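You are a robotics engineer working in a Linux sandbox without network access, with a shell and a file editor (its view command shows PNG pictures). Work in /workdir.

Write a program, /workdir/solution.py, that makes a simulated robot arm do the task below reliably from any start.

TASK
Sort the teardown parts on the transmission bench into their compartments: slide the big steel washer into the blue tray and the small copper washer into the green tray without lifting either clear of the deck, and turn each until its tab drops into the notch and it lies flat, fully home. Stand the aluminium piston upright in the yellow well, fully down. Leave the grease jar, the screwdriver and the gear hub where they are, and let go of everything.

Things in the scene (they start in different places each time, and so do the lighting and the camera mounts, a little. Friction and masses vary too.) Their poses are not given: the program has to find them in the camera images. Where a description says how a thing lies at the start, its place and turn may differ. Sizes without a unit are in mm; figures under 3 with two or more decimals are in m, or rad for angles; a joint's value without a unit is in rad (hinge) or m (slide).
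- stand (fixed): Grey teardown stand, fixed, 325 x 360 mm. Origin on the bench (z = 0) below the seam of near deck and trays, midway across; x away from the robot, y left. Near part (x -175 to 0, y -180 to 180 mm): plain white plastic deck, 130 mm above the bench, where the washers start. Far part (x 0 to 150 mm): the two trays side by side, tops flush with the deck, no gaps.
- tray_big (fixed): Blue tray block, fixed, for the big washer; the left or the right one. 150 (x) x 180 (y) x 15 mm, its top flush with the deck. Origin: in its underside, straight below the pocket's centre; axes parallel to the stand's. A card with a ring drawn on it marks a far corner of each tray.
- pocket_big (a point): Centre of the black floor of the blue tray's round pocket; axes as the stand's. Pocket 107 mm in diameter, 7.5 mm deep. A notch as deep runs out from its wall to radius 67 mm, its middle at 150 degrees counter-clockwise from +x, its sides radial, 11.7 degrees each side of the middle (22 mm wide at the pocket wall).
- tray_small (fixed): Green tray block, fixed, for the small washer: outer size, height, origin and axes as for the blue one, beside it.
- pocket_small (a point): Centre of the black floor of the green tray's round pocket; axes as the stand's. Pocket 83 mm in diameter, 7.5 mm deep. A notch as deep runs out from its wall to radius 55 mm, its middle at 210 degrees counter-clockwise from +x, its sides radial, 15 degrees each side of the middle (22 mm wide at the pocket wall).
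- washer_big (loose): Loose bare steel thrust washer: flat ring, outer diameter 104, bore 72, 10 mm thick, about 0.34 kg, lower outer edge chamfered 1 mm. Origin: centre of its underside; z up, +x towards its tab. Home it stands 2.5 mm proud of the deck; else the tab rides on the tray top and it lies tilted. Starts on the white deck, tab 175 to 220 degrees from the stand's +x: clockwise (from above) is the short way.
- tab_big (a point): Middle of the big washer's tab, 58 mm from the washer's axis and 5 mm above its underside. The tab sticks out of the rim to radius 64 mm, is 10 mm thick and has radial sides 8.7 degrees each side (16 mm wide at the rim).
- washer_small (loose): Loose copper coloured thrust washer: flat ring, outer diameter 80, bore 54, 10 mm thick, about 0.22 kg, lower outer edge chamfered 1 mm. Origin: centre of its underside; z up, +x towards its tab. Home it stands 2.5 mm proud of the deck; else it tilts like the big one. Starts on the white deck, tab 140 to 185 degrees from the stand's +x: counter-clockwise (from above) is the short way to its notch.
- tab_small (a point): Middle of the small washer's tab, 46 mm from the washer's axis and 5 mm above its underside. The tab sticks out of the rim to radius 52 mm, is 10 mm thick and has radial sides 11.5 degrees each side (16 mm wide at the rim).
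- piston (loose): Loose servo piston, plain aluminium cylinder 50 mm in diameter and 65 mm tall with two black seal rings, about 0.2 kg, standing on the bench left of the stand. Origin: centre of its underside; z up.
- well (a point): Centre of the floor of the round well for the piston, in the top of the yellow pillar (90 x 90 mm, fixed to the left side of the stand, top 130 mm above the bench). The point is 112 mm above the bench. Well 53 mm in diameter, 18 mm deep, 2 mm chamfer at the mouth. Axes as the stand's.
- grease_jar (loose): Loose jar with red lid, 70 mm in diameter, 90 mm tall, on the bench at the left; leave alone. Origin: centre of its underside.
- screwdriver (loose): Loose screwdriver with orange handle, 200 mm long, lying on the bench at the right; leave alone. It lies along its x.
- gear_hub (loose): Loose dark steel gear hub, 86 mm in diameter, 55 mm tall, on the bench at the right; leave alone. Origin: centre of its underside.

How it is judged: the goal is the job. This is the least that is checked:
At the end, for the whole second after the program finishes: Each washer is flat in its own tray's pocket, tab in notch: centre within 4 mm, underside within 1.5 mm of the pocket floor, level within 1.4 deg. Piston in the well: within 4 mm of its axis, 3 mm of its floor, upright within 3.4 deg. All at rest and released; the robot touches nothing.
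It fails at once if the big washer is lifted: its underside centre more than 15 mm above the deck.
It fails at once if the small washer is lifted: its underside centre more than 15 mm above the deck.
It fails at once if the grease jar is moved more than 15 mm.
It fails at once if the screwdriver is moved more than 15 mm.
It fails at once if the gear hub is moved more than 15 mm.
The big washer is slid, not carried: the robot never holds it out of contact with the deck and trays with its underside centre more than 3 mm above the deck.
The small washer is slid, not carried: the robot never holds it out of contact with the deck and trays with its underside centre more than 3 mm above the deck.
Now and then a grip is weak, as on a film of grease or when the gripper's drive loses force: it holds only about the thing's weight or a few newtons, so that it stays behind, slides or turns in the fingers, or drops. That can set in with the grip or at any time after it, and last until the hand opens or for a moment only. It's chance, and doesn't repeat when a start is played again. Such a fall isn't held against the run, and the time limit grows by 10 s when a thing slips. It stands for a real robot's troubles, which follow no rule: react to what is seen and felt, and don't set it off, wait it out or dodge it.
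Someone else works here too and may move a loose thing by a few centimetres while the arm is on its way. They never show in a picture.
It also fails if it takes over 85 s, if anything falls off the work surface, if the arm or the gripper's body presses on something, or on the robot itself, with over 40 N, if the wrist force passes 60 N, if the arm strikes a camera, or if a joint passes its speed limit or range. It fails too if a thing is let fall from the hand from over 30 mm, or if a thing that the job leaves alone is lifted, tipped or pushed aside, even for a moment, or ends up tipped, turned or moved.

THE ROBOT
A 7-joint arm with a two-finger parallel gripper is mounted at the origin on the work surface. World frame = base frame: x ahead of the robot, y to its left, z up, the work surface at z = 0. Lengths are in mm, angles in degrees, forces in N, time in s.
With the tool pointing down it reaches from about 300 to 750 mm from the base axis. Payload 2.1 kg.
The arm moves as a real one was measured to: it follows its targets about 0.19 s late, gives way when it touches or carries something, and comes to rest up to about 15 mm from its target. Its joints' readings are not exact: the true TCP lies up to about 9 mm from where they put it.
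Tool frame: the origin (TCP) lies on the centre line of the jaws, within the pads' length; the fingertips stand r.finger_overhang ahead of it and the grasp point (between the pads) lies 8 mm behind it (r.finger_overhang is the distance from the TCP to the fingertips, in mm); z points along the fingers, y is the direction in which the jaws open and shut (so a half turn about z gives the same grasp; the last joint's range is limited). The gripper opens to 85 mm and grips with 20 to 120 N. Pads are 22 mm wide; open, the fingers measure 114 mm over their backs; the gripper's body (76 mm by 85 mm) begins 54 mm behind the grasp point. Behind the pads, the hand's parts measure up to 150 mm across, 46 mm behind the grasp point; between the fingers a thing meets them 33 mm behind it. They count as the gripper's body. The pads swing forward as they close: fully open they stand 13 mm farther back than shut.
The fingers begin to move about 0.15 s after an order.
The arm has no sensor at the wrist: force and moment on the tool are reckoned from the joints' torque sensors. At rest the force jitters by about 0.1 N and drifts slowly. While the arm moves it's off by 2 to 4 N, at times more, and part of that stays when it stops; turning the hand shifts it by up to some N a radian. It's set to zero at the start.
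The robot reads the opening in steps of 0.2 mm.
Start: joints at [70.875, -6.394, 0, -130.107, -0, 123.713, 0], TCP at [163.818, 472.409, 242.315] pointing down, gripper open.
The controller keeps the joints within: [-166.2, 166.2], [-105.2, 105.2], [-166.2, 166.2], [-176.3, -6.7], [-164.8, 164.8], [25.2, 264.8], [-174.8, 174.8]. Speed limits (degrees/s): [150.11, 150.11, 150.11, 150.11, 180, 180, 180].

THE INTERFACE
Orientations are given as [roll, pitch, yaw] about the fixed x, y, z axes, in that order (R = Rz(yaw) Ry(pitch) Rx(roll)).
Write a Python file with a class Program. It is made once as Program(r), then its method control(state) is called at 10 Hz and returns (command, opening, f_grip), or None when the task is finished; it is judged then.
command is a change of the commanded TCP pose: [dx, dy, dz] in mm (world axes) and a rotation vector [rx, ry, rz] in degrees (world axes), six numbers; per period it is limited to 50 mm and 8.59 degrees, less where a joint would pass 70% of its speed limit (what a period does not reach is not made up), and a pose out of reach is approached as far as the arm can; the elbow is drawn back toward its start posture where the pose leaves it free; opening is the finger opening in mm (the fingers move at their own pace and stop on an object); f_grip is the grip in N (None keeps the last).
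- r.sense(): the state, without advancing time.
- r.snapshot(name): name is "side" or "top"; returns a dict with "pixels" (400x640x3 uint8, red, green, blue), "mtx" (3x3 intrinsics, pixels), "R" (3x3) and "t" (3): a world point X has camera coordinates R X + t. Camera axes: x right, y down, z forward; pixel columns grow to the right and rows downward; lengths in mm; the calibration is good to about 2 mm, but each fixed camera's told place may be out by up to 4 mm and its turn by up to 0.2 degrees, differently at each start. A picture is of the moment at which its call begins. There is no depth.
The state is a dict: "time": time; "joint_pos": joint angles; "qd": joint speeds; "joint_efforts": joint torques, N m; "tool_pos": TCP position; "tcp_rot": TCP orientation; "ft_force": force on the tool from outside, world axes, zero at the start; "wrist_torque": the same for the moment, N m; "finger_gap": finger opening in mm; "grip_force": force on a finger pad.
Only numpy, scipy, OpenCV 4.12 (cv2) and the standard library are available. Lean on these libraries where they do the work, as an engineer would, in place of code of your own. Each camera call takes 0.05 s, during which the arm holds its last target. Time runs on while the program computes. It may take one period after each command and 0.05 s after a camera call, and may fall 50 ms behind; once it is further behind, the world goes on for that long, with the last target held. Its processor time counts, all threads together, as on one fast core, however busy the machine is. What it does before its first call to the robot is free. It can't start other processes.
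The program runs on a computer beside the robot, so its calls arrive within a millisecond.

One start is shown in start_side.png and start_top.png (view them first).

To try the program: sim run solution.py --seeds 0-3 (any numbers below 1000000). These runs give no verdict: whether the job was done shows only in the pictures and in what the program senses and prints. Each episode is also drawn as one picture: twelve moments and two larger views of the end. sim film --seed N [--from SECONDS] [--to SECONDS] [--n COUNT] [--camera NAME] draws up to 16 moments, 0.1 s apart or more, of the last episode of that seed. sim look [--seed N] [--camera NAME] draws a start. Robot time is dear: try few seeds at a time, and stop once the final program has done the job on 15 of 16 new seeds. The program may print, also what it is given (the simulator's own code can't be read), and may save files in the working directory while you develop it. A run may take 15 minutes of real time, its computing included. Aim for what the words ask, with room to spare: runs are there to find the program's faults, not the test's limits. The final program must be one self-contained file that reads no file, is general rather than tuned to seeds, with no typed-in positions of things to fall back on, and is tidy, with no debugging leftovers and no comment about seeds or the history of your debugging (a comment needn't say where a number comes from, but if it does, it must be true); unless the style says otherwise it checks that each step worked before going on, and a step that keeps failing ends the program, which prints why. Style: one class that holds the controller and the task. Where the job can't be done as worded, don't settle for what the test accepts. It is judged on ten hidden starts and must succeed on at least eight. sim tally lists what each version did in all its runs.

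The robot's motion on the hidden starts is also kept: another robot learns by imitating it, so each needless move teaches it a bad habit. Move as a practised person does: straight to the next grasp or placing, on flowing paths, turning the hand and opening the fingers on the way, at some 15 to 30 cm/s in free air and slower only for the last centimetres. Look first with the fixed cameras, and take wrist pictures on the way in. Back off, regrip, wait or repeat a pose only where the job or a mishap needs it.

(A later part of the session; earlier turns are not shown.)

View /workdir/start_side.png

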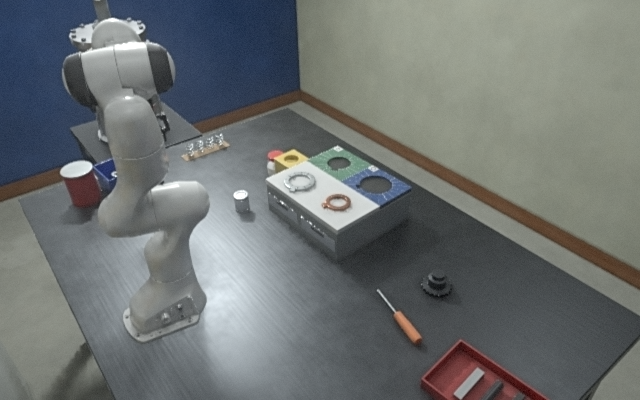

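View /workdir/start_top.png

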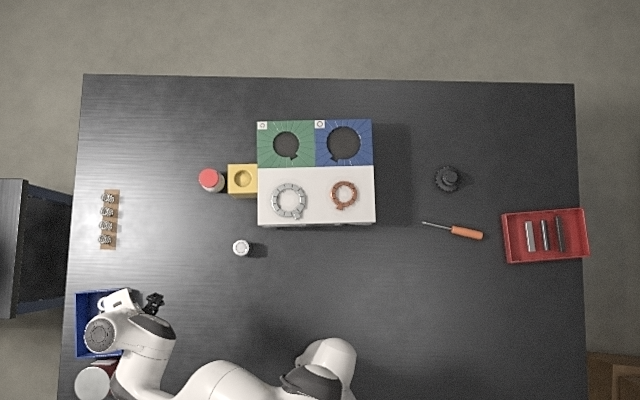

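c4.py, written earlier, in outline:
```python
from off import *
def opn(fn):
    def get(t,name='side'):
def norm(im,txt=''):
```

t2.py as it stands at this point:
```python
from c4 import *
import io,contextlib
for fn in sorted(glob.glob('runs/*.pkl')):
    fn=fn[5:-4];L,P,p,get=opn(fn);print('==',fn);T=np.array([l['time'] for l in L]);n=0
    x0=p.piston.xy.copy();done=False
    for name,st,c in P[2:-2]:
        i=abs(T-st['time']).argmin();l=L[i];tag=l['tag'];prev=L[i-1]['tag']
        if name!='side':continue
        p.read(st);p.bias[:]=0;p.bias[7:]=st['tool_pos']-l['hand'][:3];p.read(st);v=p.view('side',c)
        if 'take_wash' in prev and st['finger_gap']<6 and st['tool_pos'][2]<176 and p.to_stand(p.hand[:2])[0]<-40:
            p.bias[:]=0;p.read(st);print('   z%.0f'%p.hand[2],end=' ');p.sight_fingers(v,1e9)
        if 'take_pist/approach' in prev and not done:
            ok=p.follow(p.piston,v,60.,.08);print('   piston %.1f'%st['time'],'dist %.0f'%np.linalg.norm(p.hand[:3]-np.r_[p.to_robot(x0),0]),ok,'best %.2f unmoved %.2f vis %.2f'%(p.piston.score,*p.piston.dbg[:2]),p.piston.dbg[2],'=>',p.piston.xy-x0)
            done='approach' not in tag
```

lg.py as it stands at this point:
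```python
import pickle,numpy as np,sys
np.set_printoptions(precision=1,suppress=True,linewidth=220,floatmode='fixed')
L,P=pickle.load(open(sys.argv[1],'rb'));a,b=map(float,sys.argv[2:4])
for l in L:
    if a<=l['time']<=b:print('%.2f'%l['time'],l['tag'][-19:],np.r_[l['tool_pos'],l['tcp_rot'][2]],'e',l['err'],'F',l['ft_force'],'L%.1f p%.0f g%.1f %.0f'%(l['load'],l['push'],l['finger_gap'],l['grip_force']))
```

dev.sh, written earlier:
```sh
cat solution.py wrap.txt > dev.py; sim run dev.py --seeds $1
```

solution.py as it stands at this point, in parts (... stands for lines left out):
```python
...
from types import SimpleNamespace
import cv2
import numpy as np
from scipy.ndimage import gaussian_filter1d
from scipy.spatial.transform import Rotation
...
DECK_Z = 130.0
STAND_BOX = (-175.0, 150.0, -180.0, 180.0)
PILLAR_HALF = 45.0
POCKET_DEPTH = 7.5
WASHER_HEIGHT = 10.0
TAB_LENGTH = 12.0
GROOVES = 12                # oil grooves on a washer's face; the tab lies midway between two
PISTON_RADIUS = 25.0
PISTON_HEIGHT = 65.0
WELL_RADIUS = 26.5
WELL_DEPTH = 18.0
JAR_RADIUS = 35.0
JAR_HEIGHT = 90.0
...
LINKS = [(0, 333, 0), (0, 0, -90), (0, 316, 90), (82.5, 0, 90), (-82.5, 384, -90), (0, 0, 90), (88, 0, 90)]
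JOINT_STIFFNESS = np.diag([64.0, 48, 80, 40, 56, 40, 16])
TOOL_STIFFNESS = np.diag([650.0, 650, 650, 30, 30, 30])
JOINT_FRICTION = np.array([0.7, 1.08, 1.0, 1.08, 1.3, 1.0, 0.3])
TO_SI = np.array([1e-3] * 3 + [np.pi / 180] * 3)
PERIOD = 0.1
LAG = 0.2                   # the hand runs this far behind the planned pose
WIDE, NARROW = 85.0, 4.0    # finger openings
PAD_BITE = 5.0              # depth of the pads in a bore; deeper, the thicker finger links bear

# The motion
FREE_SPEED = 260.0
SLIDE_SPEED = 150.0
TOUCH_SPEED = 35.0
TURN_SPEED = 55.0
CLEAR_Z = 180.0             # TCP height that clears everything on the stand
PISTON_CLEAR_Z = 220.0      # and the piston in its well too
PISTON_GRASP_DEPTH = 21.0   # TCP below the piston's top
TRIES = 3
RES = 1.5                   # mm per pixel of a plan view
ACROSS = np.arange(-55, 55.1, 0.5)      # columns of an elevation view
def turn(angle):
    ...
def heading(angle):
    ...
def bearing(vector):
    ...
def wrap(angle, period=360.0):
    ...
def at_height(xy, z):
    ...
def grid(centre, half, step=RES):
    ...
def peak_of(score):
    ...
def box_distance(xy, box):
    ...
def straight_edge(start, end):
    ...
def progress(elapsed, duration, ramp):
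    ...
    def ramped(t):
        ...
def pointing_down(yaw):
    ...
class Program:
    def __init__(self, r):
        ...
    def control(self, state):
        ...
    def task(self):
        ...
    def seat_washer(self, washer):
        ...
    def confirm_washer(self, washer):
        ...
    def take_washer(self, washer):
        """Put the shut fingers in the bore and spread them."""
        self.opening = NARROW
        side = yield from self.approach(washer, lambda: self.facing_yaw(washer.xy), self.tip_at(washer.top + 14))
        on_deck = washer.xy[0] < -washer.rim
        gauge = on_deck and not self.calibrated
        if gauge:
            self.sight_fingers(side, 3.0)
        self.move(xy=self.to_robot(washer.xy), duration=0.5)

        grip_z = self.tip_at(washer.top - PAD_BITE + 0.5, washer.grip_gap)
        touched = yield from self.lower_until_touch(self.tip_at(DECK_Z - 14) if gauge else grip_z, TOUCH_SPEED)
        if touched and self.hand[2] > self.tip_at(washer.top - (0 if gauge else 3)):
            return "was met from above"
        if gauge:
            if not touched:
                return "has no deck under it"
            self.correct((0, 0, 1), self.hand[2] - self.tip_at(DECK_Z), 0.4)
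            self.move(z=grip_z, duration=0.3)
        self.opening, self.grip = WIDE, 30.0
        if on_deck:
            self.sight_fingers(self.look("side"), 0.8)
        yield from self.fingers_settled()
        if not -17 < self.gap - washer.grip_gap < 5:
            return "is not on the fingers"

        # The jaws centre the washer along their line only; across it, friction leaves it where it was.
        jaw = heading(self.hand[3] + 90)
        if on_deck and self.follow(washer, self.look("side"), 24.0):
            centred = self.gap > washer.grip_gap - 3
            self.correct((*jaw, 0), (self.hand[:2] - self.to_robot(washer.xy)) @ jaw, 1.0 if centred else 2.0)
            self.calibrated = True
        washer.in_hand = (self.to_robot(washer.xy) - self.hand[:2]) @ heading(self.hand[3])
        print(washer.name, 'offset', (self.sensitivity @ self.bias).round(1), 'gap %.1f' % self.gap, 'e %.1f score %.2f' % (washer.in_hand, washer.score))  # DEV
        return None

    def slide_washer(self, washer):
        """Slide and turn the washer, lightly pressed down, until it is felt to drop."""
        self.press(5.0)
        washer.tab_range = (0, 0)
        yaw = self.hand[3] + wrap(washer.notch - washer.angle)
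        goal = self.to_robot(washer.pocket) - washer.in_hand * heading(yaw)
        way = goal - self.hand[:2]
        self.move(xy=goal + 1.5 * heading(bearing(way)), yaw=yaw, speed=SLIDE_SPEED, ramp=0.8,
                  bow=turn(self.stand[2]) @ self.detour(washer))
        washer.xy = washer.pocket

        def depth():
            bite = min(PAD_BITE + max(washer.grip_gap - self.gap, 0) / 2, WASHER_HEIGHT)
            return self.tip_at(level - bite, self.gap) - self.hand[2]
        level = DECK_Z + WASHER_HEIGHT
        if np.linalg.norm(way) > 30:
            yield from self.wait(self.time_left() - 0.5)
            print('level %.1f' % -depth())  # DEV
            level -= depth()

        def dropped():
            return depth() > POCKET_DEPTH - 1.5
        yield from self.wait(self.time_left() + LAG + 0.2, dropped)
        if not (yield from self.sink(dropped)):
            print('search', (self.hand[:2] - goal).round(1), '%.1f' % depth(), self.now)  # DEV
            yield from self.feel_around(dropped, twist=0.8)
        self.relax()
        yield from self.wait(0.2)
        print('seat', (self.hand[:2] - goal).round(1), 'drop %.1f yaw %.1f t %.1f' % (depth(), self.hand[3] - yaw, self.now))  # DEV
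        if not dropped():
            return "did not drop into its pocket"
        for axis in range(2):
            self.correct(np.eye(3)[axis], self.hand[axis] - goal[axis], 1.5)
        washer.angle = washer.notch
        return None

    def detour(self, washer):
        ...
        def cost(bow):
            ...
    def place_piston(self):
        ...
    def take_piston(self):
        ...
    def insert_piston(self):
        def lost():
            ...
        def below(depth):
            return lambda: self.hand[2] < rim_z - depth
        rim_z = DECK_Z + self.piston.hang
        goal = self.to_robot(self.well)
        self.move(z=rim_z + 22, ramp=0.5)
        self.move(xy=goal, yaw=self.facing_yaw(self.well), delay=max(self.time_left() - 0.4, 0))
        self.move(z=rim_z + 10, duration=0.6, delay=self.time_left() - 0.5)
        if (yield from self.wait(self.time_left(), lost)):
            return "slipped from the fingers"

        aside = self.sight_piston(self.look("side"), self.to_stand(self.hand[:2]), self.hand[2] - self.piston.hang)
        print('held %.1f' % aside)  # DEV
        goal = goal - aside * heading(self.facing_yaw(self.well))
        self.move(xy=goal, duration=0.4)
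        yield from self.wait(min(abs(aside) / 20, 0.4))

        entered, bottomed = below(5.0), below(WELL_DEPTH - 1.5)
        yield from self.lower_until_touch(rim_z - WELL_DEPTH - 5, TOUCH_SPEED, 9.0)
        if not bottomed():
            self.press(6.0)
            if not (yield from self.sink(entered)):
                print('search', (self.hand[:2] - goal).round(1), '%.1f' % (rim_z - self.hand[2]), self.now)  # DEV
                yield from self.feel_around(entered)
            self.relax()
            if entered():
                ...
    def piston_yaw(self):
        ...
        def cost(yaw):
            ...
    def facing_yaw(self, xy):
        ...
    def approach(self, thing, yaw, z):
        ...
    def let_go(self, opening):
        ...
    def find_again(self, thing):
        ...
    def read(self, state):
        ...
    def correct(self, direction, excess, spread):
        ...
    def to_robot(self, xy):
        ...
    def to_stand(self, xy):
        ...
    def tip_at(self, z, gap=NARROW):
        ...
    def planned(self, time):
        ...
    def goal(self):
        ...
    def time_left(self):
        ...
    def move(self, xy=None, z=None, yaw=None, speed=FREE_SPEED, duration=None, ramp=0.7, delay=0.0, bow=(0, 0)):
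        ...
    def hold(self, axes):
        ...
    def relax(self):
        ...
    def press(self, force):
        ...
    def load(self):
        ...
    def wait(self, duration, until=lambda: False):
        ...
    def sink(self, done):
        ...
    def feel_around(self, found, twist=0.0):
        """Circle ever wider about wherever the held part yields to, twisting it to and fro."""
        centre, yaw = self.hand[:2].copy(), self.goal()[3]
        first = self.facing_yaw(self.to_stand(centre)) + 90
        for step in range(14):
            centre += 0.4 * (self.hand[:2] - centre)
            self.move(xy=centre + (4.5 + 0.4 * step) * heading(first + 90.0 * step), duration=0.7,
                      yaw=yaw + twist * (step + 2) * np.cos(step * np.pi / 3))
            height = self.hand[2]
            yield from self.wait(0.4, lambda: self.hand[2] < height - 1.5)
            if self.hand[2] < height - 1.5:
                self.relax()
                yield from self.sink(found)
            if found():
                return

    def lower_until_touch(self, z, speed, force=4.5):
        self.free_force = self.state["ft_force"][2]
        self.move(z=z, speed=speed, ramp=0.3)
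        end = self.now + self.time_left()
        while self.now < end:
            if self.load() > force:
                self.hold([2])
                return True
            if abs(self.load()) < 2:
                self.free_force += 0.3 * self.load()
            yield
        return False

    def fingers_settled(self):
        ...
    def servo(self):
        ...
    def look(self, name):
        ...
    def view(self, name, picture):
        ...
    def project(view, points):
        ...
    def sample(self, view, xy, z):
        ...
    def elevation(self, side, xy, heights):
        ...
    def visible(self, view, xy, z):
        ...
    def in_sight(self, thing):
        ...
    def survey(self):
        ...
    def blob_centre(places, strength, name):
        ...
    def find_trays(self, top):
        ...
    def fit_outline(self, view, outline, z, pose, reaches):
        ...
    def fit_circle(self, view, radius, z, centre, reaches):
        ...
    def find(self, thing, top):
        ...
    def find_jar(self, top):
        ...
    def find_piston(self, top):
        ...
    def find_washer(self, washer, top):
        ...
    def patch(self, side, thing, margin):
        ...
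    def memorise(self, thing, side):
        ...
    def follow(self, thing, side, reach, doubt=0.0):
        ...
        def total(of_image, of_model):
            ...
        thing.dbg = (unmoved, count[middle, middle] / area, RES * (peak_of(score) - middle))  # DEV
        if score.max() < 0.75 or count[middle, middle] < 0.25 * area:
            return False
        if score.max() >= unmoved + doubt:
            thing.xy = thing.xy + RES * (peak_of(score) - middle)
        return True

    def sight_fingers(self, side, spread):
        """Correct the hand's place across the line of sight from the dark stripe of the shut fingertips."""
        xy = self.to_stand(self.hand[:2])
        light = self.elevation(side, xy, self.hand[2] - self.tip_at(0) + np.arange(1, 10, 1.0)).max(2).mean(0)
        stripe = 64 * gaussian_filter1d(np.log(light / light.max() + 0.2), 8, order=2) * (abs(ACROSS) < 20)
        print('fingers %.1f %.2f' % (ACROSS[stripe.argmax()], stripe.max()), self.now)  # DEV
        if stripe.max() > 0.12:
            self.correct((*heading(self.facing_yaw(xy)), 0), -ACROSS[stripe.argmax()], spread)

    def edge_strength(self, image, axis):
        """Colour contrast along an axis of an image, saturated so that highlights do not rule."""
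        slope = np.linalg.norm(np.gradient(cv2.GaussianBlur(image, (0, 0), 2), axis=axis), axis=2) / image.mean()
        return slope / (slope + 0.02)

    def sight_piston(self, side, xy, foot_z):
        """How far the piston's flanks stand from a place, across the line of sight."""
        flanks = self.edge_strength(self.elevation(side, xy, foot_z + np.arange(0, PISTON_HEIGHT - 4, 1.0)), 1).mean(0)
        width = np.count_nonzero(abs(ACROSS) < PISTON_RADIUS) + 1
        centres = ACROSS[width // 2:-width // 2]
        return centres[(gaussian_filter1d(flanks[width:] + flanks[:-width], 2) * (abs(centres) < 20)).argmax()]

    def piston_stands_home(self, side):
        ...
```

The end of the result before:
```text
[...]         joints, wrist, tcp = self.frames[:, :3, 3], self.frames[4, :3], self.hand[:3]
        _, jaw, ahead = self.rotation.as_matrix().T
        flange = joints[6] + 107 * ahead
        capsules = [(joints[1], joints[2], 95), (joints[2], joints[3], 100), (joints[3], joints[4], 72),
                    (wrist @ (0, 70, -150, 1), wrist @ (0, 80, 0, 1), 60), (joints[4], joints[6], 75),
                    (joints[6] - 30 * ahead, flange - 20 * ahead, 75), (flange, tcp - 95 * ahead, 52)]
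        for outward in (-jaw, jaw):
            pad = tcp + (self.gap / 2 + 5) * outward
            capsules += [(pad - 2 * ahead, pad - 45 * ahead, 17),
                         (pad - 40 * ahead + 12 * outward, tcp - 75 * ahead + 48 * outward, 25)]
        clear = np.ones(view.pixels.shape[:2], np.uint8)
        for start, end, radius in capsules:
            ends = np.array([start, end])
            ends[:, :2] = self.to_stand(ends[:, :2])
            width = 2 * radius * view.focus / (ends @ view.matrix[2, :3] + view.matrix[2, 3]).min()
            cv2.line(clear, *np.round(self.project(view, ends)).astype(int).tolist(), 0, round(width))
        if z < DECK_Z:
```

```bash
cd /workdir && cat > fs.py <<'E'
from c4 import *
S_=[]
for fn in sorted(glob.glob('runs/*.pkl')):
    fn=fn[5:-4];L,P,p,get=opn(fn);T=np.array([l['time'] for l in L]);row=[]
    for name,st,c in P[2:-2]:
        i=abs(T-st['time']).argmin();prev=L[i-1]['tag']
        if name!='side':continue
        p.bias[:]=0;p.read(st);v=p.view('side',c)
        if 'take_wash' in prev and st['finger_gap']<6 and st['tool_pos'][2]<176 and p.to_stand(p.hand[:2])[0]<-40:
            xy=p.to_stand(p.hand[:2])
            im=p.elevation(v,xy,p.hand[2]-p.tip_at(0)+np.arange(-15,90,.5))
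            row.append((fn,st['time'],p.hand[2],im))
    S_.append(row)
pickle.dump(S_,open('fs.pkl','wb'))
rows=[]
for row in S_:
    T=[norm(im[::-1],'%s %.0f'%(fn[:4],z)) for fn,t,z,im in row[:5]]
    T+=[0*T[0]]*(5-len(T));rows.append(np.hstack(T))
cv2.imwrite('pics/a.png',np.vstack(rows)[...,::-1])
E
python3 fs.py
```

View /workdir/pics/a.png

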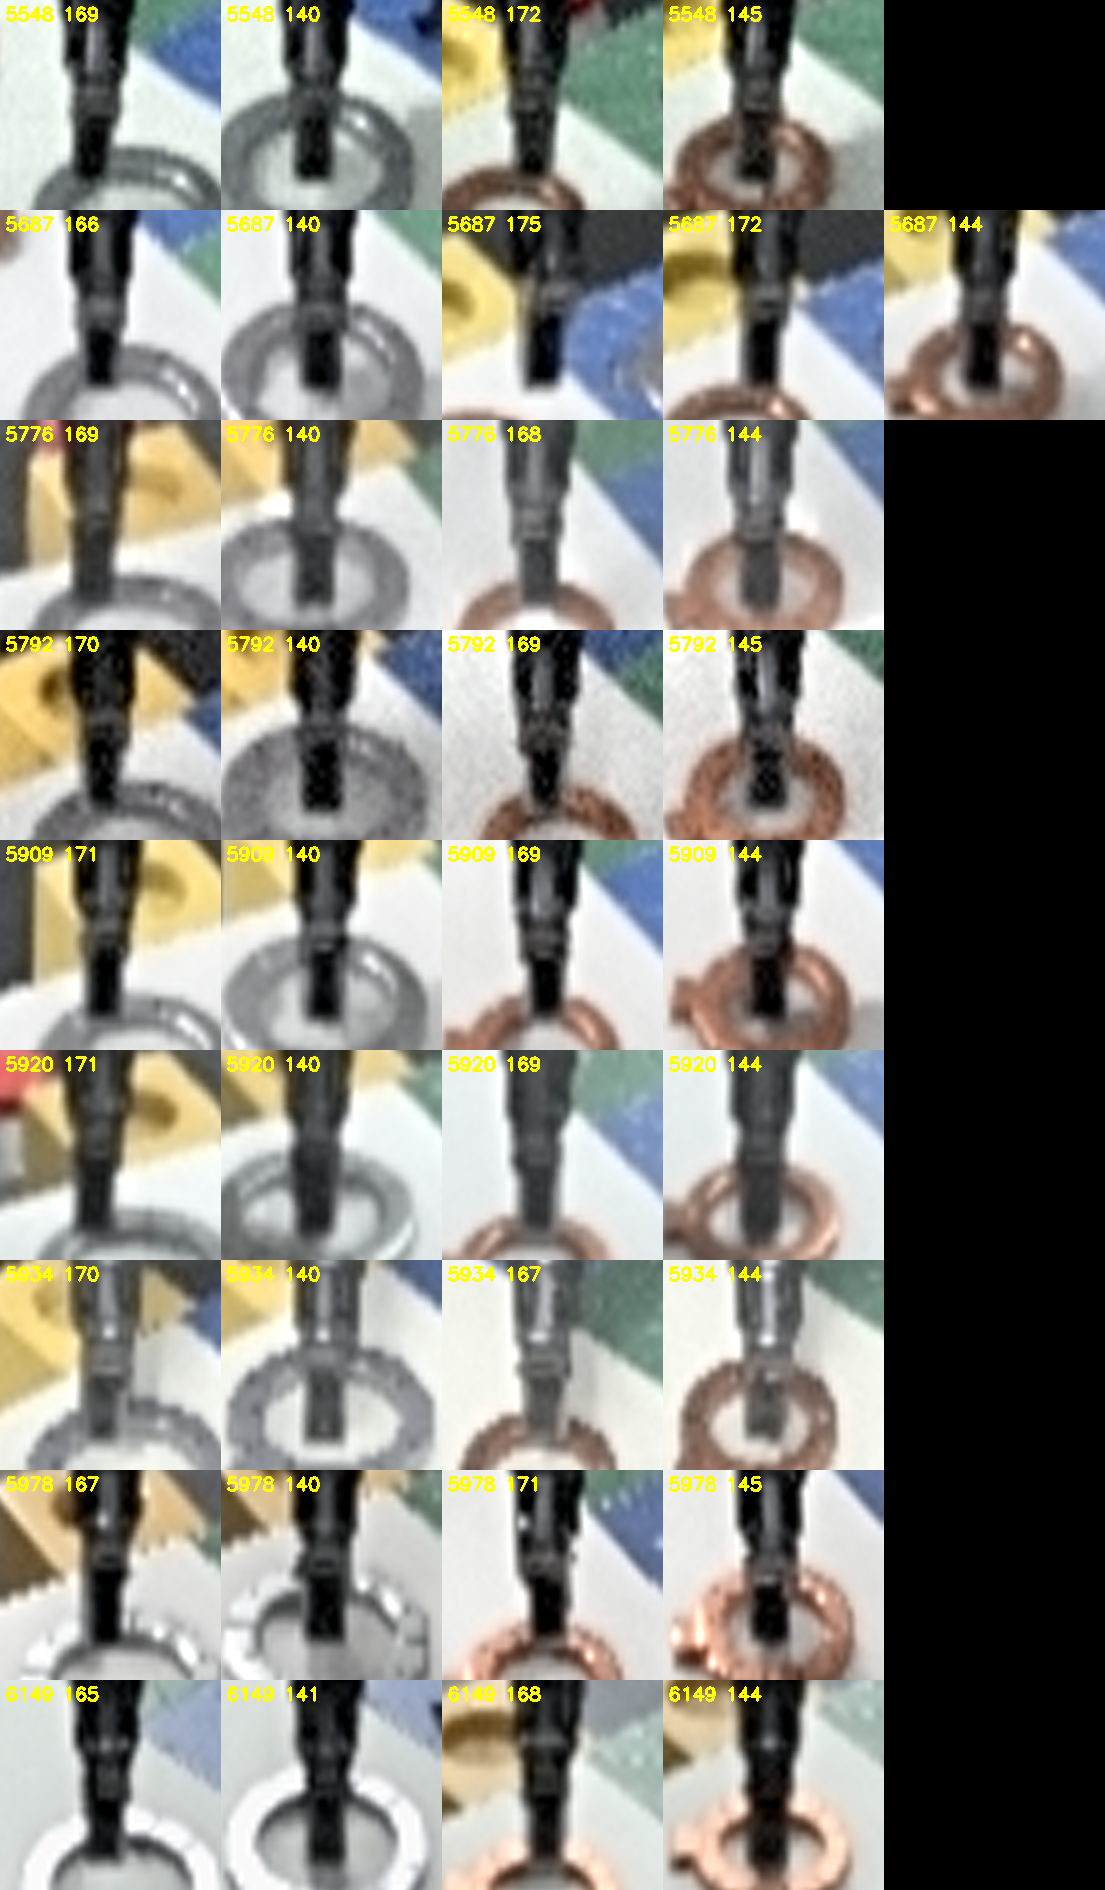

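```bash
cd /workdir && cat > fs2.py <<'E'
from c4 import *
from scipy.ndimage import gaussian_filter1d as G
D=pickle.load(open('fs.pkl','rb'));A=S.ACROSS;H=np.arange(-15,90,.5)
def stripe(im,lo,hi,s,k=.1):
    l=im[(H>=lo)&(H<hi)].max(2);l=np.log(l/np.percentile(l,95)+k).mean(0)
    r=s*s*G(l,s,order=2)*(abs(A)<20);return A[r.argmax()],r.max()
def pair(im,lo,hi,w,sat=.03):
    l=im[(H>=lo)&(H<hi)].max(2);l=np.log(l/np.percentile(l,95)+.15)
    g=G(l,2.5,axis=1,order=1);g=(g/(abs(g)+sat)).mean(0)
    r=(np.roll(g,-w)-np.roll(g,w))/2*(abs(A)<20);return r
def best(r):return A[r.argmax()],r.max()
M=dict(s=lambda im:stripe(im,5,26,9),s12=lambda im:stripe(im,5,26,13),p=lambda im:best(pair(im,5,26,18)),p20=lambda im:best(pair(im,5,26,20)),up=lambda im:best(pair(im,32,50,26)),up2=lambda im:best(pair(im,55,85,32)),
 both=lambda im:best((pair(im,5,26,19)*2+pair(im,32,50,26))/3))
for row in D:
    print(row[0][0])
    for n,f in M.items():print('  %5s'%n,*['%5.1f (%.2f)'%f(im) for fn,t,z,im in row])
E
python3 fs2.py
```

```text
5548_602
      s  -8.5 (0.57)  -7.5 (0.54) -10.5 (0.47)  -7.0 (0.33)
    s12  -9.0 (0.79)  -8.0 (0.72)  -9.5 (0.69)  -7.5 (0.44)
      p -10.0 (0.77)  -9.0 (0.77)  -8.5 (0.77)  -7.5 (0.63)
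    p20 -10.0 (0.72)  -9.0 (0.74)  -9.0 (0.75)  -6.5 (0.58)
     up  -7.0 (0.72)  -8.5 (0.63)  -9.5 (0.70)  -8.5 (0.73)
    up2  -7.0 (0.80)  -8.0 (0.81)  -8.5 (0.76)  -7.5 (0.81)
   both  -9.0 (0.71)  -8.5 (0.71)  -9.5 (0.73)  -7.5 (0.64)
5687_-729
      s  -5.0 (0.65)  -5.0 (0.52)  -5.5 (0.63)  -4.5 (0.73)  -5.0 (0.63)
    s12  -5.0 (0.74)  -5.0 (0.71)  -5.0 (0.79)  -5.5 (0.90)  -5.0 (0.77)
      p  -3.5 (0.64)  -4.0 (0.76)  -4.5 (0.74)  -7.5 (0.77)  -5.5 (0.71)
    p20  -3.5 (0.57)  -4.5 (0.73)  -4.5 (0.70)  -7.0 (0.74)  -5.0 (0.64)
     up  -4.5 (0.73)  -5.5 (0.66)   0.5 (0.48)  -4.5 (0.67)  -5.5 (0.68)
    up2  -5.0 (0.82)  -5.5 (0.80)  -3.0 (0.50)  -4.0 (0.71)  -5.0 (0.78)
   both  -4.0 (0.64)  -5.0 (0.71)  -4.5 (0.64)  -6.0 (0.70)  -5.5 (0.68)
5776_462
      s -12.5 (0.27)  -6.5 (0.26)  -3.0 (0.28)  -2.5 (0.18)
    s12  -9.0 (0.44)  -8.0 (0.43)  -5.5 (0.39)  -6.0 (0.30)
      p  -9.0 (0.71)  -8.0 (0.71)  -7.0 (0.69)  -6.0 (0.64)
    p20  -8.5 (0.72)  -8.5 (0.70)  -7.0 (0.67)  -6.5 (0.63)
     up  -7.0 (0.67)  -8.5 (0.59)  -8.0 (0.70)  -7.0 (0.67)
    up2  -7.0 (0.72)  -8.0 (0.70)  -7.0 (0.71)  -6.5 (0.75)
   both  -8.0 (0.69)  -8.5 (0.67)  -7.5 (0.68)  -6.5 (0.65)
5792_-1093
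      s  -4.0 (0.63)  -4.0 (0.60)  -3.5 (0.70)  -2.5 (0.46)
    s12  -4.0 (0.78)  -4.5 (0.81)  -3.5 (0.84)  -3.0 (0.58)
      p  -4.0 (0.68)  -5.0 (0.77)  -3.5 (0.69)  -3.5 (0.63)
    p20  -3.5 (0.61)  -5.0 (0.76)  -1.5 (0.63)  -3.0 (0.52)
     up  -2.5 (0.72)  -4.5 (0.63)  -4.0 (0.76)  -3.0 (0.72)
    up2  -3.5 (0.80)  -4.0 (0.79)  -3.0 (0.82)  -2.5 (0.82)
   both  -3.0 (0.67)  -4.5 (0.72)  -3.5 (0.68)  -3.0 (0.63)
5909_-1437
      s  -3.0 (0.73)  -3.5 (0.66)  -3.0 (0.75)  -1.5 (0.57)
    s12  -3.0 (0.89)  -3.5 (0.77)  -3.0 (0.92)  -2.0 (0.74)
      p  -3.5 (0.75)  -2.0 (0.70)  -2.5 (0.75)  -2.0 (0.73)
    p20  -3.5 (0.71)  -2.5 (0.65)  -2.5 (0.67)  -2.0 (0.66)
     up  -2.5 (0.67)  -4.0 (0.66)  -4.5 (0.76)  -3.0 (0.71)
    up2  -2.0 (0.77)  -3.0 (0.78)  -3.0 (0.80)  -2.5 (0.80)
   both  -3.0 (0.71)  -3.0 (0.66)  -3.0 (0.71)  -2.5 (0.70)
5920_521
      s  -8.0 (0.42)  -6.5 (0.26)  -7.5 (0.32) -10.5 (0.19)
    s12  -8.0 (0.62)  -8.5 (0.44)  -7.5 (0.48)  -7.5 (0.29)
      p  -8.0 (0.75)  -8.5 (0.69)  -8.0 (0.68)  -6.5 (0.61)
    p20  -8.0 (0.72)  -8.5 (0.68)  -6.5 (0.66)  -6.5 (0.62)
     up  -6.0 (0.68)  -7.5 (0.68)  -8.0 (0.70)  -6.0 (0.68)
    up2  -6.0 (0.69)  -7.0 (0.73)  -6.5 (0.71)  -5.5 (0.75)
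   both  -7.0 (0.71)  -8.0 (0.68)  -8.0 (0.68)  -6.5 (0.64)
5934_-691
      s  -4.0 (0.19)  -7.5 (0.21)  -6.0 (0.18)  -4.5 (0.17)
    s12  -5.0 (0.27)  -3.0 (0.35)  -5.0 (0.27)  -4.0 (0.27)
      p  -6.5 (0.53)  -3.5 (0.70)  -5.0 (0.59)  -4.5 (0.59)
    p20  -6.5 (0.52)  -3.5 (0.69)  -5.5 (0.53)  -4.0 (0.60)
     up  -1.5 (0.65)  -1.5 (0.39)  -3.5 (0.67)  -4.0 (0.42)
    up2  -2.0 (0.65)  -2.0 (0.73)  -2.5 (0.55)  -2.0 (0.71)
   both  -4.0 (0.44)  -2.5 (0.58)  -4.5 (0.58)  -4.0 (0.54)
5978_-771
      s  -2.0 (0.77)   0.0 (0.44)  -3.0 (0.65)   0.0 (0.50)
    s12  -2.5 (0.90)  -2.5 (0.65)  -2.5 (0.86)  -1.0 (0.72)
      p  -5.0 (0.74)  -2.5 (0.77)  -1.5 (0.77)  -1.5 (0.77)
    p20  -5.0 (0.73)  -2.5 (0.73)  -2.0 (0.74)  -1.5 (0.73)
     up  -3.0 (0.68)  -3.5 (0.72)  -4.5 (0.69)  -1.0 (0.72)
    up2  -2.0 (0.72)  -3.0 (0.77)  -3.0 (0.78)  -1.5 (0.81)
   both  -4.0 (0.70)  -3.0 (0.74)  -2.5 (0.72)  -1.5 (0.74)
6149_-664
      s  -2.5 (0.54)  -1.5 (0.45)  -3.0 (0.64)  -1.0 (0.35)
    s12  -3.0 (0.74)  -2.5 (0.63)  -3.0 (0.81)  -2.0 (0.54)
      p  -4.0 (0.74)  -2.5 (0.73)  -3.0 (0.74)  -3.5 (0.69)
    p20  -4.0 (0.68)  -2.5 (0.70)  -3.0 (0.70)  -3.5 (0.69)
     up  -2.0 (0.73)  -2.0 (0.71)  -3.5 (0.73)  -2.0 (0.74)
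    up2  -2.0 (0.81)  -2.5 (0.79)  -3.0 (0.73)  -2.0 (0.78)
   both  -3.0 (0.70)  -2.5 (0.71)  -3.5 (0.72)  -3.0 (0.70)
```

```bash
cd /workdir && python3 - <<'E'
s=open('solution.py').read()
a=s.index('    def sight_fingers');b=s.index('    def edge_strength')
s=s[:a]+'''    def sight_fingers(self, side, spread):
        """Correct the hand's place across the line of sight from the flanks of the dark, shut fingers."""
        xy, tip = self.to_stand(self.hand[:2]), self.hand[2] - self.tip_at(0)
        score = np.zeros(len(ACROSS))
        for low, high, half_width in FINGER_OUTLINE:
            light = self.elevation(side, xy, tip + np.arange(low, high, 1.0)).max(2)
            slope = gaussian_filter1d(np.log(light / np.percentile(light, 95) + 0.15), 2.5, order=1)
            brightening = (slope / (abs(slope) + 0.03)).mean(0)
            score += np.interp(ACROSS + half_width, ACROSS, brightening)
            score -= np.interp(ACROSS - half_width, ACROSS, brightening)
        score *= (abs(ACROSS) < 20) / (2 * len(FINGER_OUTLINE))
        print('fingers %.1f %.2f' % (ACROSS[score.argmax()], score.max()), self.now)  # DEV
        if score.max() > 0.35:
            self.correct((*heading(self.facing_yaw(xy)), 0), -ACROSS[score.argmax()], spread)

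'''+s[b:]
s=s.replace('''PAD_BITE =''','''FINGER_OUTLINE = [(5, 26, 9.5), (32, 50, 13), (55, 75, 16)]     # from, to above the tips; half width
PAD_BITE =''')
s=s.replace("self.sight_fingers(side, 3.0)","self.sight_fingers(side, 1.5)")
open('solution.py','w').write(s)
E
python3 t2.py | grep -v piston; cat ff.py
```

```text
== 5548_602
   z169 fingers -8.0 0.73 2.95
   z140 fingers -8.5 0.73 4.0
   z172 fingers -9.0 0.74 9.1
   z145 fingers -7.5 0.71 10.05
== 5687_-729
   z166 fingers -4.5 0.71 3.3417
   z140 fingers -5.0 0.73 4.4917
   z175 fingers -3.0 0.53 29.7917
   z172 fingers -5.0 0.70 29.9417
   z144 fingers -5.5 0.71 30.8917
== 5776_462
   z169 fingers -7.5 0.69 2.475
   z140 fingers -8.0 0.67 3.525
   z168 fingers -7.5 0.71 9.475
   z144 fingers -6.5 0.69 10.425
== 5792_-1093
   z170 fingers -3.0 0.72 2.8583
   z140 fingers -4.5 0.73 3.9083
   z169 fingers -3.5 0.74 35.6083
   z145 fingers -3.0 0.70 36.5583
== 5909_-1437
   z171 fingers -2.5 0.71 2.95
   z140 fingers -3.5 0.69 4.1
   z169 fingers -3.5 0.74 9.9
   z144 fingers -2.5 0.73 10.85
== 5920_521
   z171 fingers -6.5 0.69 2.475
   z140 fingers -7.5 0.70 3.525
   z169 fingers -7.5 0.69 9.375
   z144 fingers -6.0 0.68 10.325
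== 5934_-691
   z170 fingers -3.0 0.50 2.7583
   z140 fingers -2.0 0.60 3.8083
   z167 fingers -4.0 0.55 8.9083
   z144 fingers -3.5 0.55 9.8583
== 5978_-771
   z167 fingers -3.0 0.68 2.8583
   z140 fingers -3.0 0.74 4.0083
   z171 fingers -3.0 0.73 9.7583
   z145 fingers -1.5 0.75 10.7083
== 6149_-664
   z165 fingers -2.5 0.73 3.45
   z141 fingers -2.0 0.73 4.5
   z168 fingers -3.5 0.72 9.6
   z144 fingers -2.5 0.73 10.55
from sur import *
import glob,solution as S
rows=[]
for n,fn in enumerate(sorted(glob.glob('runs/*.pkl'))):
    L,P=pickle.load(open(fn,'rb'));T=np.array([l['time'] for l in L]);X=np.array([np.r_[l['tool_pos'],l['tcp_rot'][2]] for l in L])
    from scipy.interpolate import CubicSpline
    f=CubicSpline(T,X)
    free=np.array([l['push']==0 and abs(l['load'])<5 and not('fingers' in l['tag'] or 'let_go' in l['tag']) for l in L])
    for i in range(2,len(L)-7):
        if not free[i:i+5].all():continue
        t=T[i+1]-.1;v=(f(t+.25)-f(t+.15))/.1
        if np.linalg.norm(v[:3])<12:continue
        a=(f(t+.45)-2*f(t+.3)+f(t+.15))/.0225;v3=(f(t+.35)-f(t+.25))/.1;l=L[i];F,p,J,Z,O=kin(np.radians(l['joint_pos']));Pi=np.linalg.pinv(J)
        six=lambda v:np.r_[v[:3]/1e3,0,0,np.radians(v[3])]
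        C=1e3*(J@np.linalg.inv(S.JOINT_STIFFNESS+J.T@S.TOOL_STIFFNESS@J))[:3];qd=Pi@six(v);qdd=Pi@six(a)
        null=(np.eye(7)-Pi@J)[:,2]*-np.radians(l['joint_pos'][2])*.8
        rows.append(dict(y=l['sent']-f(t+.3)[:3],C=C,qd=qd,qdd=qdd,M=mass(F,Z,O),v=v,a=a,null=null,tau=l['joint_efforts'],n=n,J=J,held=l['finger_gap']>45 and l['grip_force']>10))
print(len(rows));Y=np.concatenate([r['y'] for r in rows]);sp=np.repeat([np.linalg.norm(r['v'][:3]) for r in rows],3);ids=np.repeat([r['n'] for r in rows],3)
fr=lambda r,e=.02,k=0:np.tanh((r['qd']+k*r['null'])/e)
print('now',(Y-np.concatenate([r['C']@(S.JOINT_FRICTION*fr(r)) for r in rows])).reshape(-1,3).std(0))
Fe=dict(fc=lambda r:(r['C']*fr(r))[:,:6],fcn=lambda r:(r['C']*fr(r,.02,1))[:,:6],fce=lambda r:(r['C']*fr(r,.008,1))[:,:6],b=lambda r:(r['C']*r['qd'])[:,:6],v=lambda r:r['v'][:3,None],a=lambda r:r['a'][:3,None],M=lambda r:(r['C']@r['M']@r['qdd'])[:,None],c=lambda r:np.eye(3),g=lambda r:(r['C']@r['J'][2])[:,None]*[1,r['held']],load=lambda r:(r['C']*fr(r)*abs(r['tau']))[:,[1,3]],tb=lambda r:r['C'][:,:6])
for ks in('fc g','fcn g','fce g','fc g v a','fc g v M','fc g b','fc g b v M','fcn g b v M','fcn g b v M load','fcn g b v M tb'):
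    A=np.vstack([np.hstack([Fe[k](r) for k in ks.split()]) for r in rows]);x=np.linalg.lstsq(A,Y,rcond=None)[0];e=Y-A@x;print(ks,e.reshape(-1,3).std(0),e[sp<80].std().round(2),x.round(3).tolist())
```

```bash
cd /workdir && cat >> ff.py <<'E'
print()
Fe.update(f1=lambda r:(r['C']@(S.JOINT_FRICTION*fr(r)))[:,None],b1=lambda r:(r['C']@r['qd'])[:,None],g1=lambda r:(r['C']@r['J'][2])[:,None],f3=lambda r:np.c_[r['C'][:,[0,2]]@fr(r)[[0,2]],r['C'][:,[1,3]]@fr(r)[[1,3]],r['C'][:,[4,5]]@fr(r)[[4,5]]],m1=lambda r:(r['C']@(r['qdd']*[1,1,1,1,0,0,0]))[:,None])
for ks in('f1','f1 g1','f1 g1 a','f1 g1 b1','f1 g1 b1 a','f1 g1 b1 v a','f1 g1 b1 v m1','f1 g b1 v M','f3 g b1 v a','f3 g b1 v m1', 'fc g b1 v a'):
    A=np.vstack([np.hstack([Fe[k](r) for k in ks.split()]) for r in rows]);x=np.linalg.lstsq(A,Y,rcond=None)[0];e=Y-A@x;print(ks,e.reshape(-1,3).std(0),e[sp<80].std().round(2),x.round(4).tolist())
E
python3 ff.py | tail -12; python3 lg.py runs/5920_521.pkl 0 4.5
```

```text

f1 [4.23 4.21 2.57] 2.79 [0.979]
f1 g1 [4.06 4.22 2.45] 2.43 [1.1171, 3.5614]
f1 g1 a [3.89 4.1  2.05] 2.35 [1.2396, 3.8279, 0.0053]
f1 g1 b1 [3.98 4.32 2.45] 2.44 [1.0242, 3.5407, 0.418]
f1 g1 b1 a [3.72 4.29 2.  ] 2.35 [1.0635, 3.8001, 0.8197, 0.0056]
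f1 g1 b1 v a [2.95 3.47 2.17] 2.25 [1.4627, 3.6568, 4.4581, -0.0359, 0.0038]
f1 g1 b1 v m1 [3.   3.49 2.22] 2.24 [1.4541, 3.5226, 4.5463, -0.0376, 0.6472]
f1 g b1 v M [2.99 3.43 1.88] 2.16 [1.4569, 3.2649, 2.605, 4.5448, -0.037, 0.6012]
f3 g b1 v a [2.77 3.01 1.91] 2.1 [-0.3456, 1.6862, 1.248, 3.4209, 2.0652, 3.1482, -0.0186, 0.0043]
f3 g b1 v m1 [2.84 3.   1.99] 2.07 [-0.225, 1.7049, 1.1463, 3.1946, 2.236, 3.2793, -0.0217, 0.7268]
fc g b1 v a [2.59 2.94 1.9 ] 2.15 [-1.6149, 1.6457, 1.5876, 1.5404, 2.4445, 1.0851, 3.3188, 2.186, 3.8305, -0.0227, 0.0042]
0.00 _wash/approach/wait [163.7 472.1 241.2  70.9] e [ 0.0  0.0  0.0  0.1 -0.0  0.0] F [0.0 0.0 0.0] L0.0 p0 g85.5 0
0.28 _wash/approach/wait [163.7 472.1 241.1  70.9] e [ 0.1 -0.1 -0.0  0.1 -0.0 -0.0] F [-0.1  0.2  0.3] L0.3 p0 g85.5 0
0.38 _wash/approach/wait [165.0 470.7 239.9  70.3] e [ 0.3 -0.1  0.9  0.2 -0.1  0.1] F [-0.5  0.6 -0.0] L-0.0 p0 g79.9 0
0.47 _wash/approach/wait [170.1 466.5 236.9  68.7] e [-0.5  0.0  3.0  0.2 -0.1  0.4] F [-1.8  1.1  0.9] L0.9 p0 g66.2 0
0.62 _wash/approach/wait [184.4 454.6 232.2  64.9] e [-1.3 -0.9  4.8  0.3 -0.3  0.1] F [-0.8  0.7 -1.4] L-1.4 p0 g43.9 0
0.72 _wash/approach/wait [198.0 443.2 229.6  60.8] e [-1.1 -2.6  4.4  0.3 -0.3  0.0] F [-2.0  1.5  0.6] L0.6 p0 g28.2 0
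0.82 _wash/approach/wait [217.0 426.5 226.5  55.5] e [-3.6 -1.7  4.0  0.3 -0.2  0.2] F [-0.5  1.3  0.6] L0.6 p0 g12.2 0
0.93 _wash/approach/wait [237.5 407.3 223.4  50.0] e [-6.1  0.5  3.3  0.3 -0.1  0.2] F [-0.8 -0.2  0.0] L0.0 p0 g3.9 0
1.02 _wash/approach/wait [256.7 388.0 220.2  44.5] e [-7.2  2.6  2.6  0.2 -0.1  0.3] F [-0.5 -0.0 -0.7] L-0.7 p0 g3.9 0
1.18 _wash/approach/wait [280.9 361.9 215.4  37.0] e [-4.4  3.0  1.6  0.1 -0.2 -0.5] F [-0.3 -1.2  0.0] L0.0 p0 g3.9 0
1.27 _wash/approach/wait [295.1 347.0 212.2  31.6] e [-0.6  0.8  1.0 -0.0 -0.1 -0.6] F [-0.4 -0.3  0.7] L0.7 p0 g3.9 0
1.38 _wash/approach/wait [312.8 329.1 208.4  25.7] e [-0.2  1.6  0.8 -0.1 -0.0 -0.2] F [-0.3 -0.9  0.0] L0.0 p0 g3.9 0
1.48 _wash/approach/wait [331.3 309.7 205.2  19.9] e [-0.6  3.8  0.2 -0.2  0.0  0.1] F [-0.5 -0.9  0.3] L0.3 p0 g3.9 0
1.57 _wash/approach/wait [349.4 291.1 201.7  14.2] e [-0.7  5.3 -0.2 -0.2  0.0  0.3] F [-0.1 -1.2 -0.3] L-0.3 p0 g3.9 0
1.73 _wash/approach/wait [373.2 266.0 194.9   6.8] e [ 2.6  4.6  0.8 -0.1 -0.1 -0.5] F [-0.9 -2.5  0.2] L0.2 p0 g3.9 0
1.82 _wash/approach/wait [388.6 252.1 191.4   1.4] e [ 5.2  1.3  0.4  0.0 -0.1 -0.7] F [-1.3 -1.1  0.4] L0.4 p0 g3.9 0
1.93 _wash/approach/wait [407.8 234.6 188.1  -4.5] e [ 4.0  1.7  0.1  0.2  0.0 -0.3] F [-1.4 -0.1 -0.7] L-0.7 p0 g3.9 0
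2.02 _wash/approach/wait [427.8 215.3 185.0 -10.3] e [ 2.1  3.8 -0.0  0.2 -0.1  0.0] F [-0.8 -1.8  0.3] L0.3 p0 g3.9 0
2.12 _wash/approach/wait [446.7 196.6 182.5 -15.9] e [ 1.3  5.5  0.1  0.1 -0.2  0.1] F [-0.5 -2.0 -0.3] L-0.3 p0 g3.9 0
2.27 _wash/approach/wait [470.8 173.5 179.6 -22.6] e [ 2.2  4.8  0.8  0.1 -0.2 -0.7] F [-0.3 -2.4  0.1] L0.1 p0 g3.9 0
2.38 _wash/approach/wait [481.7 164.0 176.3 -26.3] e [ 4.3  1.9  0.3 -0.0 -0.2 -1.0] F [-0.4 -1.4 -0.1] L-0.1 p0 g3.9 0
2.48 take_wash/lower_unt [490.9 156.2 170.7 -29.3] e [ 4.5  0.8 -1.3 -0.0 -0.2 -0.9] F [-1.2 -1.7  0.3] L0.0 p0 g3.9 0
2.62 take_wash/lower_unt [499.3 148.5 163.4 -31.8] e [ 2.8  1.9  1.6  0.3 -0.4 -0.4] F [-0.9 -1.4  0.2] L-0.1 p0 g3.9 0
2.73 take_wash/lower_unt [502.1 146.7 161.3 -32.4] e [ 1.0  2.6  3.6  0.5 -0.4 -0.1] F [-0.0 -1.7  0.8] L0.4 p0 g3.9 0
2.83 take_wash/lower_unt [504.4 146.5 160.6 -32.7] e [-0.2  1.8  3.5  0.4 -0.3  0.1] F [-0.9 -1.3  1.0] L0.4 p0 g3.9 0
2.92 take_wash/lower_unt [506.5 145.7 159.6 -33.0] e [ 0.2  0.5  1.8  0.2 -0.2  0.4] F [-1.1 -2.0  0.5] L-0.1 p0 g3.9 0
3.02 take_wash/lower_unt [508.1 144.2 157.9 -33.3] e [ 1.0 -0.2  0.2  0.1 -0.0  0.7] F [-1.6 -2.2  0.8] L0.2 p0 g3.9 0
3.12 take_wash/lower_unt [509.5 143.4 155.3 -33.3] e [ 0.6 -0.3 -0.8  0.1  0.1  0.7] F [-1.2 -2.3 -0.1] L-0.5 p0 g3.9 0
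3.23 take_wash/lower_unt [510.2 143.5 152.0 -33.2] e [-0.1 -0.4 -1.0  0.1  0.1  0.6] F [-1.2 -2.3  1.0] L0.4 p0 g3.9 0
3.33 take_wash/lower_unt [510.4 143.9 148.0 -33.1] e [-0.2 -0.8 -0.5  0.1  0.1  0.5] F [-0.7 -1.9  0.6] L0.0 p0 g3.9 0
3.42 take_wash/lower_unt [510.3 144.1 143.8 -32.9] e [-0.1 -1.1  0.2  0.1  0.1  0.4] F [-0.9 -2.2  0.3] L-0.2 p0 g3.9 0
3.52 wash/fingers_s/wait [510.4 144.2 140.3 -32.9] e [-0.2 -1.2  0.0  0.1  0.1  0.3] F [-11.8  -6.9  26.2] L25.7 p0 g3.9 14
3.67 wash/fingers_s/wait [511.3 144.5 140.3 -32.8] e [-1.1 -1.5 -0.1 -0.1  0.2  0.2] F [-4.5 -2.4  7.0] L6.5 p0 g3.9 4
3.77 wash/fingers_s/wait [511.5 144.8 140.6 -32.8] e [-1.3 -1.8 -0.4 -0.1  0.3  0.2] F [-1.5 -2.6  0.3] L-0.2 p0 g9.9 0
3.88 take_wash/fingers_s [511.4 145.2 140.6 -32.8] e [-1.2 -2.2 -0.5 -0.2  0.2  0.2] F [-1.9 -2.5 -0.8] L-1.3 p0 g24.8 0
3.98 take_wash/fingers_s [511.3 145.5 140.5 -32.8] e [-1.1 -2.4 -0.6 -0.2  0.2  0.2] F [-1.7 -2.5 -0.0] L-0.5 p0 g39.7 0
4.08 take_wash/fingers_s [511.1 145.4 140.4 -32.8] e [-0.9 -2.4 -0.6 -0.2  0.2  0.2] F [-1.9 -1.7 -0.6] L-1.1 p0 g54.6 0
4.17 take_wash/fingers_s [510.7 145.3 139.8 -32.8] e [-0.5 -2.3  0.0 -0.2  0.1  0.2] F [-1.4 -2.4 -0.6] L-1.1 p0 g57.1 30
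4.28 wash/slide_was/wait [510.7 145.3 139.7 -32.8] e [-0.5 -2.3  0.0 -0.3  0.1  0.2] F [-1.4 -2.6  0.9] L0.4 p3 g57.1 30
4.42 wash/slide_was/wait [510.7 145.3 139.7 -32.7] e [-0.5 -2.2  0.0 -0.3  0.1  0.1] F [-2.1 -2.3  2.4] L1.9 p4 g57.3 31
```

```bash
cd /workdir && python3 - <<'E'
s=open('solution.py').read()
old=s[s.index("        if not (yield from self.sink(dropped)):\n            print('search'"):s.index("        self.relax()\n        yield from self.wait(0.2)\n        print('seat'")]
new='''        if not dropped():
            self.pressure = 8.0
            if not (yield from self.sink(dropped)):
                print('search', (self.hand[:2] - goal).round(1), '%.1f' % depth(), self.now)  # DEV
                self.pressure = 6.0
                yield from self.feel_around(dropped, twist=1.0)
'''
s=s.replace(old,new)
old=s[s.index("        for step in range(14):"):s.index("    def lower_until_touch")]
new='''        for step in range(10):
            centre += 0.4 * (self.hand[:2] - centre)
            self.move(xy=centre + (4.5 + 0.55 * step) * heading(first + 90.0 * step), duration=0.7,
                      yaw=yaw + twist * (step + 2) * np.cos(step * np.pi / 3))
            height = self.hand[2]
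            yield from self.wait(0.4, lambda: self.hand[2] < height - 1.5)
            if self.hand[2] < height - 1.5:
                self.relax()
                yield from self.sink(found)
            if found():
                return
        self.move(xy=centre, yaw=yaw, duration=0.6)
        yield from self.wait(0.6 + LAG, found)

'''
s=s.replace(old,new)
open('solution.py','w').write(s)
E
bash dev.sh 9-12
```

```text
seed 9: ran (29.5 s)
  peaks (forces smoothed over 0.04 s; joint_speed as a share of its limit): {'wrist_N': 11.57, 'joint_speed': 0.32}; upsets: ['piston was moved 22 mm at 16.0 s']
  printed:
    fingers -4.5 0.60 2.9
    fingers -1.0 0.68 4.05
    big washer offset [-0.  -8.2 -0.6] gap 57.5 e 0.1 score 0.81
    level 1.6
    seat [ 3.  -0.8] drop 8.8 yaw 0.0 t 7.0
    fingers 0.5 0.68 10.1
    small washer offset [-3.1 -9.1 -0.6] gap 36.8 e 1.1 score 0.93
    level 1.1
    seat [ 2.2 -0.8] drop 8.0 yaw -0.1 t 12.8
    MOVED piston [-19.5  -8.6] 16.0 0.8842238
    big washer seen [ 0.5 -0.8] -0.5 True 4.5
    small washer seen [-1.2 -1.2] 2.7 True 6.3
    piston gap 48.4 63 [ 1.5 -0.3] True 0.83
    held -2.5
    search [-0.3  1.3] 0.1 22.85
    piston depth 17.0 [ 1.6 -0.7] 26.95
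    home? aside 0.5 proud -1.5 score 1.39
    Done: both washers and the piston are home.
    runs/5934_-963.pkl
seed 10: ran (25.86 s, 0.06 s of it while the program computed)
  peaks (forces smoothed over 0.04 s; joint_speed as a share of its limit): {'wrist_N': 11.39, 'joint_speed': 0.37}
  printed:
    fingers -6.0 0.63 2.6583
    fingers -2.0 0.62 3.7083
    big washer offset [ 2.1 -9.3 -0.8] gap 57.8 e 2.0 score 0.90
    level 1.4
    seat [ 1.4 -2.2] drop 8.6 yaw -0.2 t 7.3
    fingers 0.0 0.65 10.0583
    small washer offset [-0.6 -9.8 -0.8] gap 38.7 e 2.4 score 0.87
    level 1.1
    search [ 1.1 -2. ] 0.2 13.7583
    seat [2.4 4.7] drop 8.2 yaw 2.0 t 14.8
    big washer seen [-1.2 -0.4] -0.5 True 3.4
    small washer seen [-1.   0.7] 0.3 True 3.5
    piston gap 48.6 62 [ 1.5 -0.2] True 0.93
    held -3.5
    piston depth 18.5 [-0.1  0.5] 23.3083
    home? aside -1.0 proud -2.0 score 1.43
    Done: both washers and the piston are home.
    runs/5621_-600.pkl
seed 11: ran (29.94 s, 0.09 s of it while the program computed)
  peaks (forces smoothed over 0.04 s; joint_speed as a share of its limit): {'wrist_N': 13.83, 'joint_speed': 0.4}
  printed:
    fingers -6.0 0.58 2.9417
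    fingers -0.5 0.63 4.0917
    big washer offset [ 0.9 -8.6 -0.6] gap 56.5 e -1.0 score 0.84
    level 1.2
    search [ 2.  -1.5] 0.6 7.4917
    seat [3.3 4. ] drop 8.6 yaw 1.2 t 8.6
    fingers 2.0 0.62 11.6417
    small washer offset [-1.  -7.3 -0.7] gap 36.2 e 0.0 score 0.88
    level 1.6
    seat [ 2.7 -0.8] drop 8.2 yaw -0.1 t 14.3
    big washer seen [-2.2 -0.4] 0.6 True 4.8
    small washer seen [1.3 1.1] -0.9 True 5.3
    piston gap 48.4 62 [0.6 1. ] True 0.88
    held -2.0
    search [-0.2  1.7] -0.2 24.6917
    piston depth 16.5 [2.9 1.3] 27.3917
    home? aside 1.0 proud 2.5 score 1.47
    Done: both washers and the piston are home.
    runs/6211_-962.pkl
seed 12: ran (30.83 s, 0.08 s of it while the program computed)
  peaks (forces smoothed over 0.04 s; joint_speed as a share of its limit): {'wrist_N': 10.46, 'joint_speed': 0.38}
  printed:
    fingers -9.0 0.64 2.4833
    fingers -2.0 0.69 3.5333
    big washer offset [ 5.7 -9.4 -0.6] gap 57.3 e 1.7 score 0.87
    level 1.8
    seat [ 0.6 -1.3] drop 8.3 yaw -0.1 t 7.1
    fingers -0.5 0.69 9.9833
    small washer offset [  3.  -10.2  -0.6] gap 38.7 e -0.1 score 0.94
    level 1.2
    search [ 2.4 -1.4] 0.1 13.6833
    seat [3.1 1.6] drop 2.8 yaw -1.3 t 18.7
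    The small washer did not drop into its pocket.
    big washer seen [-1.3 -0.5] -0.0 True 4.5
    piston gap 48.6 62 [0.6 0.2] True 0.99
    held -2.0
    piston depth 18.4 [0.6 0.8] 28.2833
    home? aside 1.5 proud -2.5 score 1.51
    Done: both washers and the piston are home.
    runs/6105_993.pkl
seed 9 drawn, picture: /workdir/pics/film_29_9.png
seed 10 drawn, picture: /workdir/pics/film_29_10.png
seed 11 drawn, picture: /workdir/pics/film_29_11.png
seed 12 drawn, picture: /workdir/pics/film_29_12.png
4 run
```

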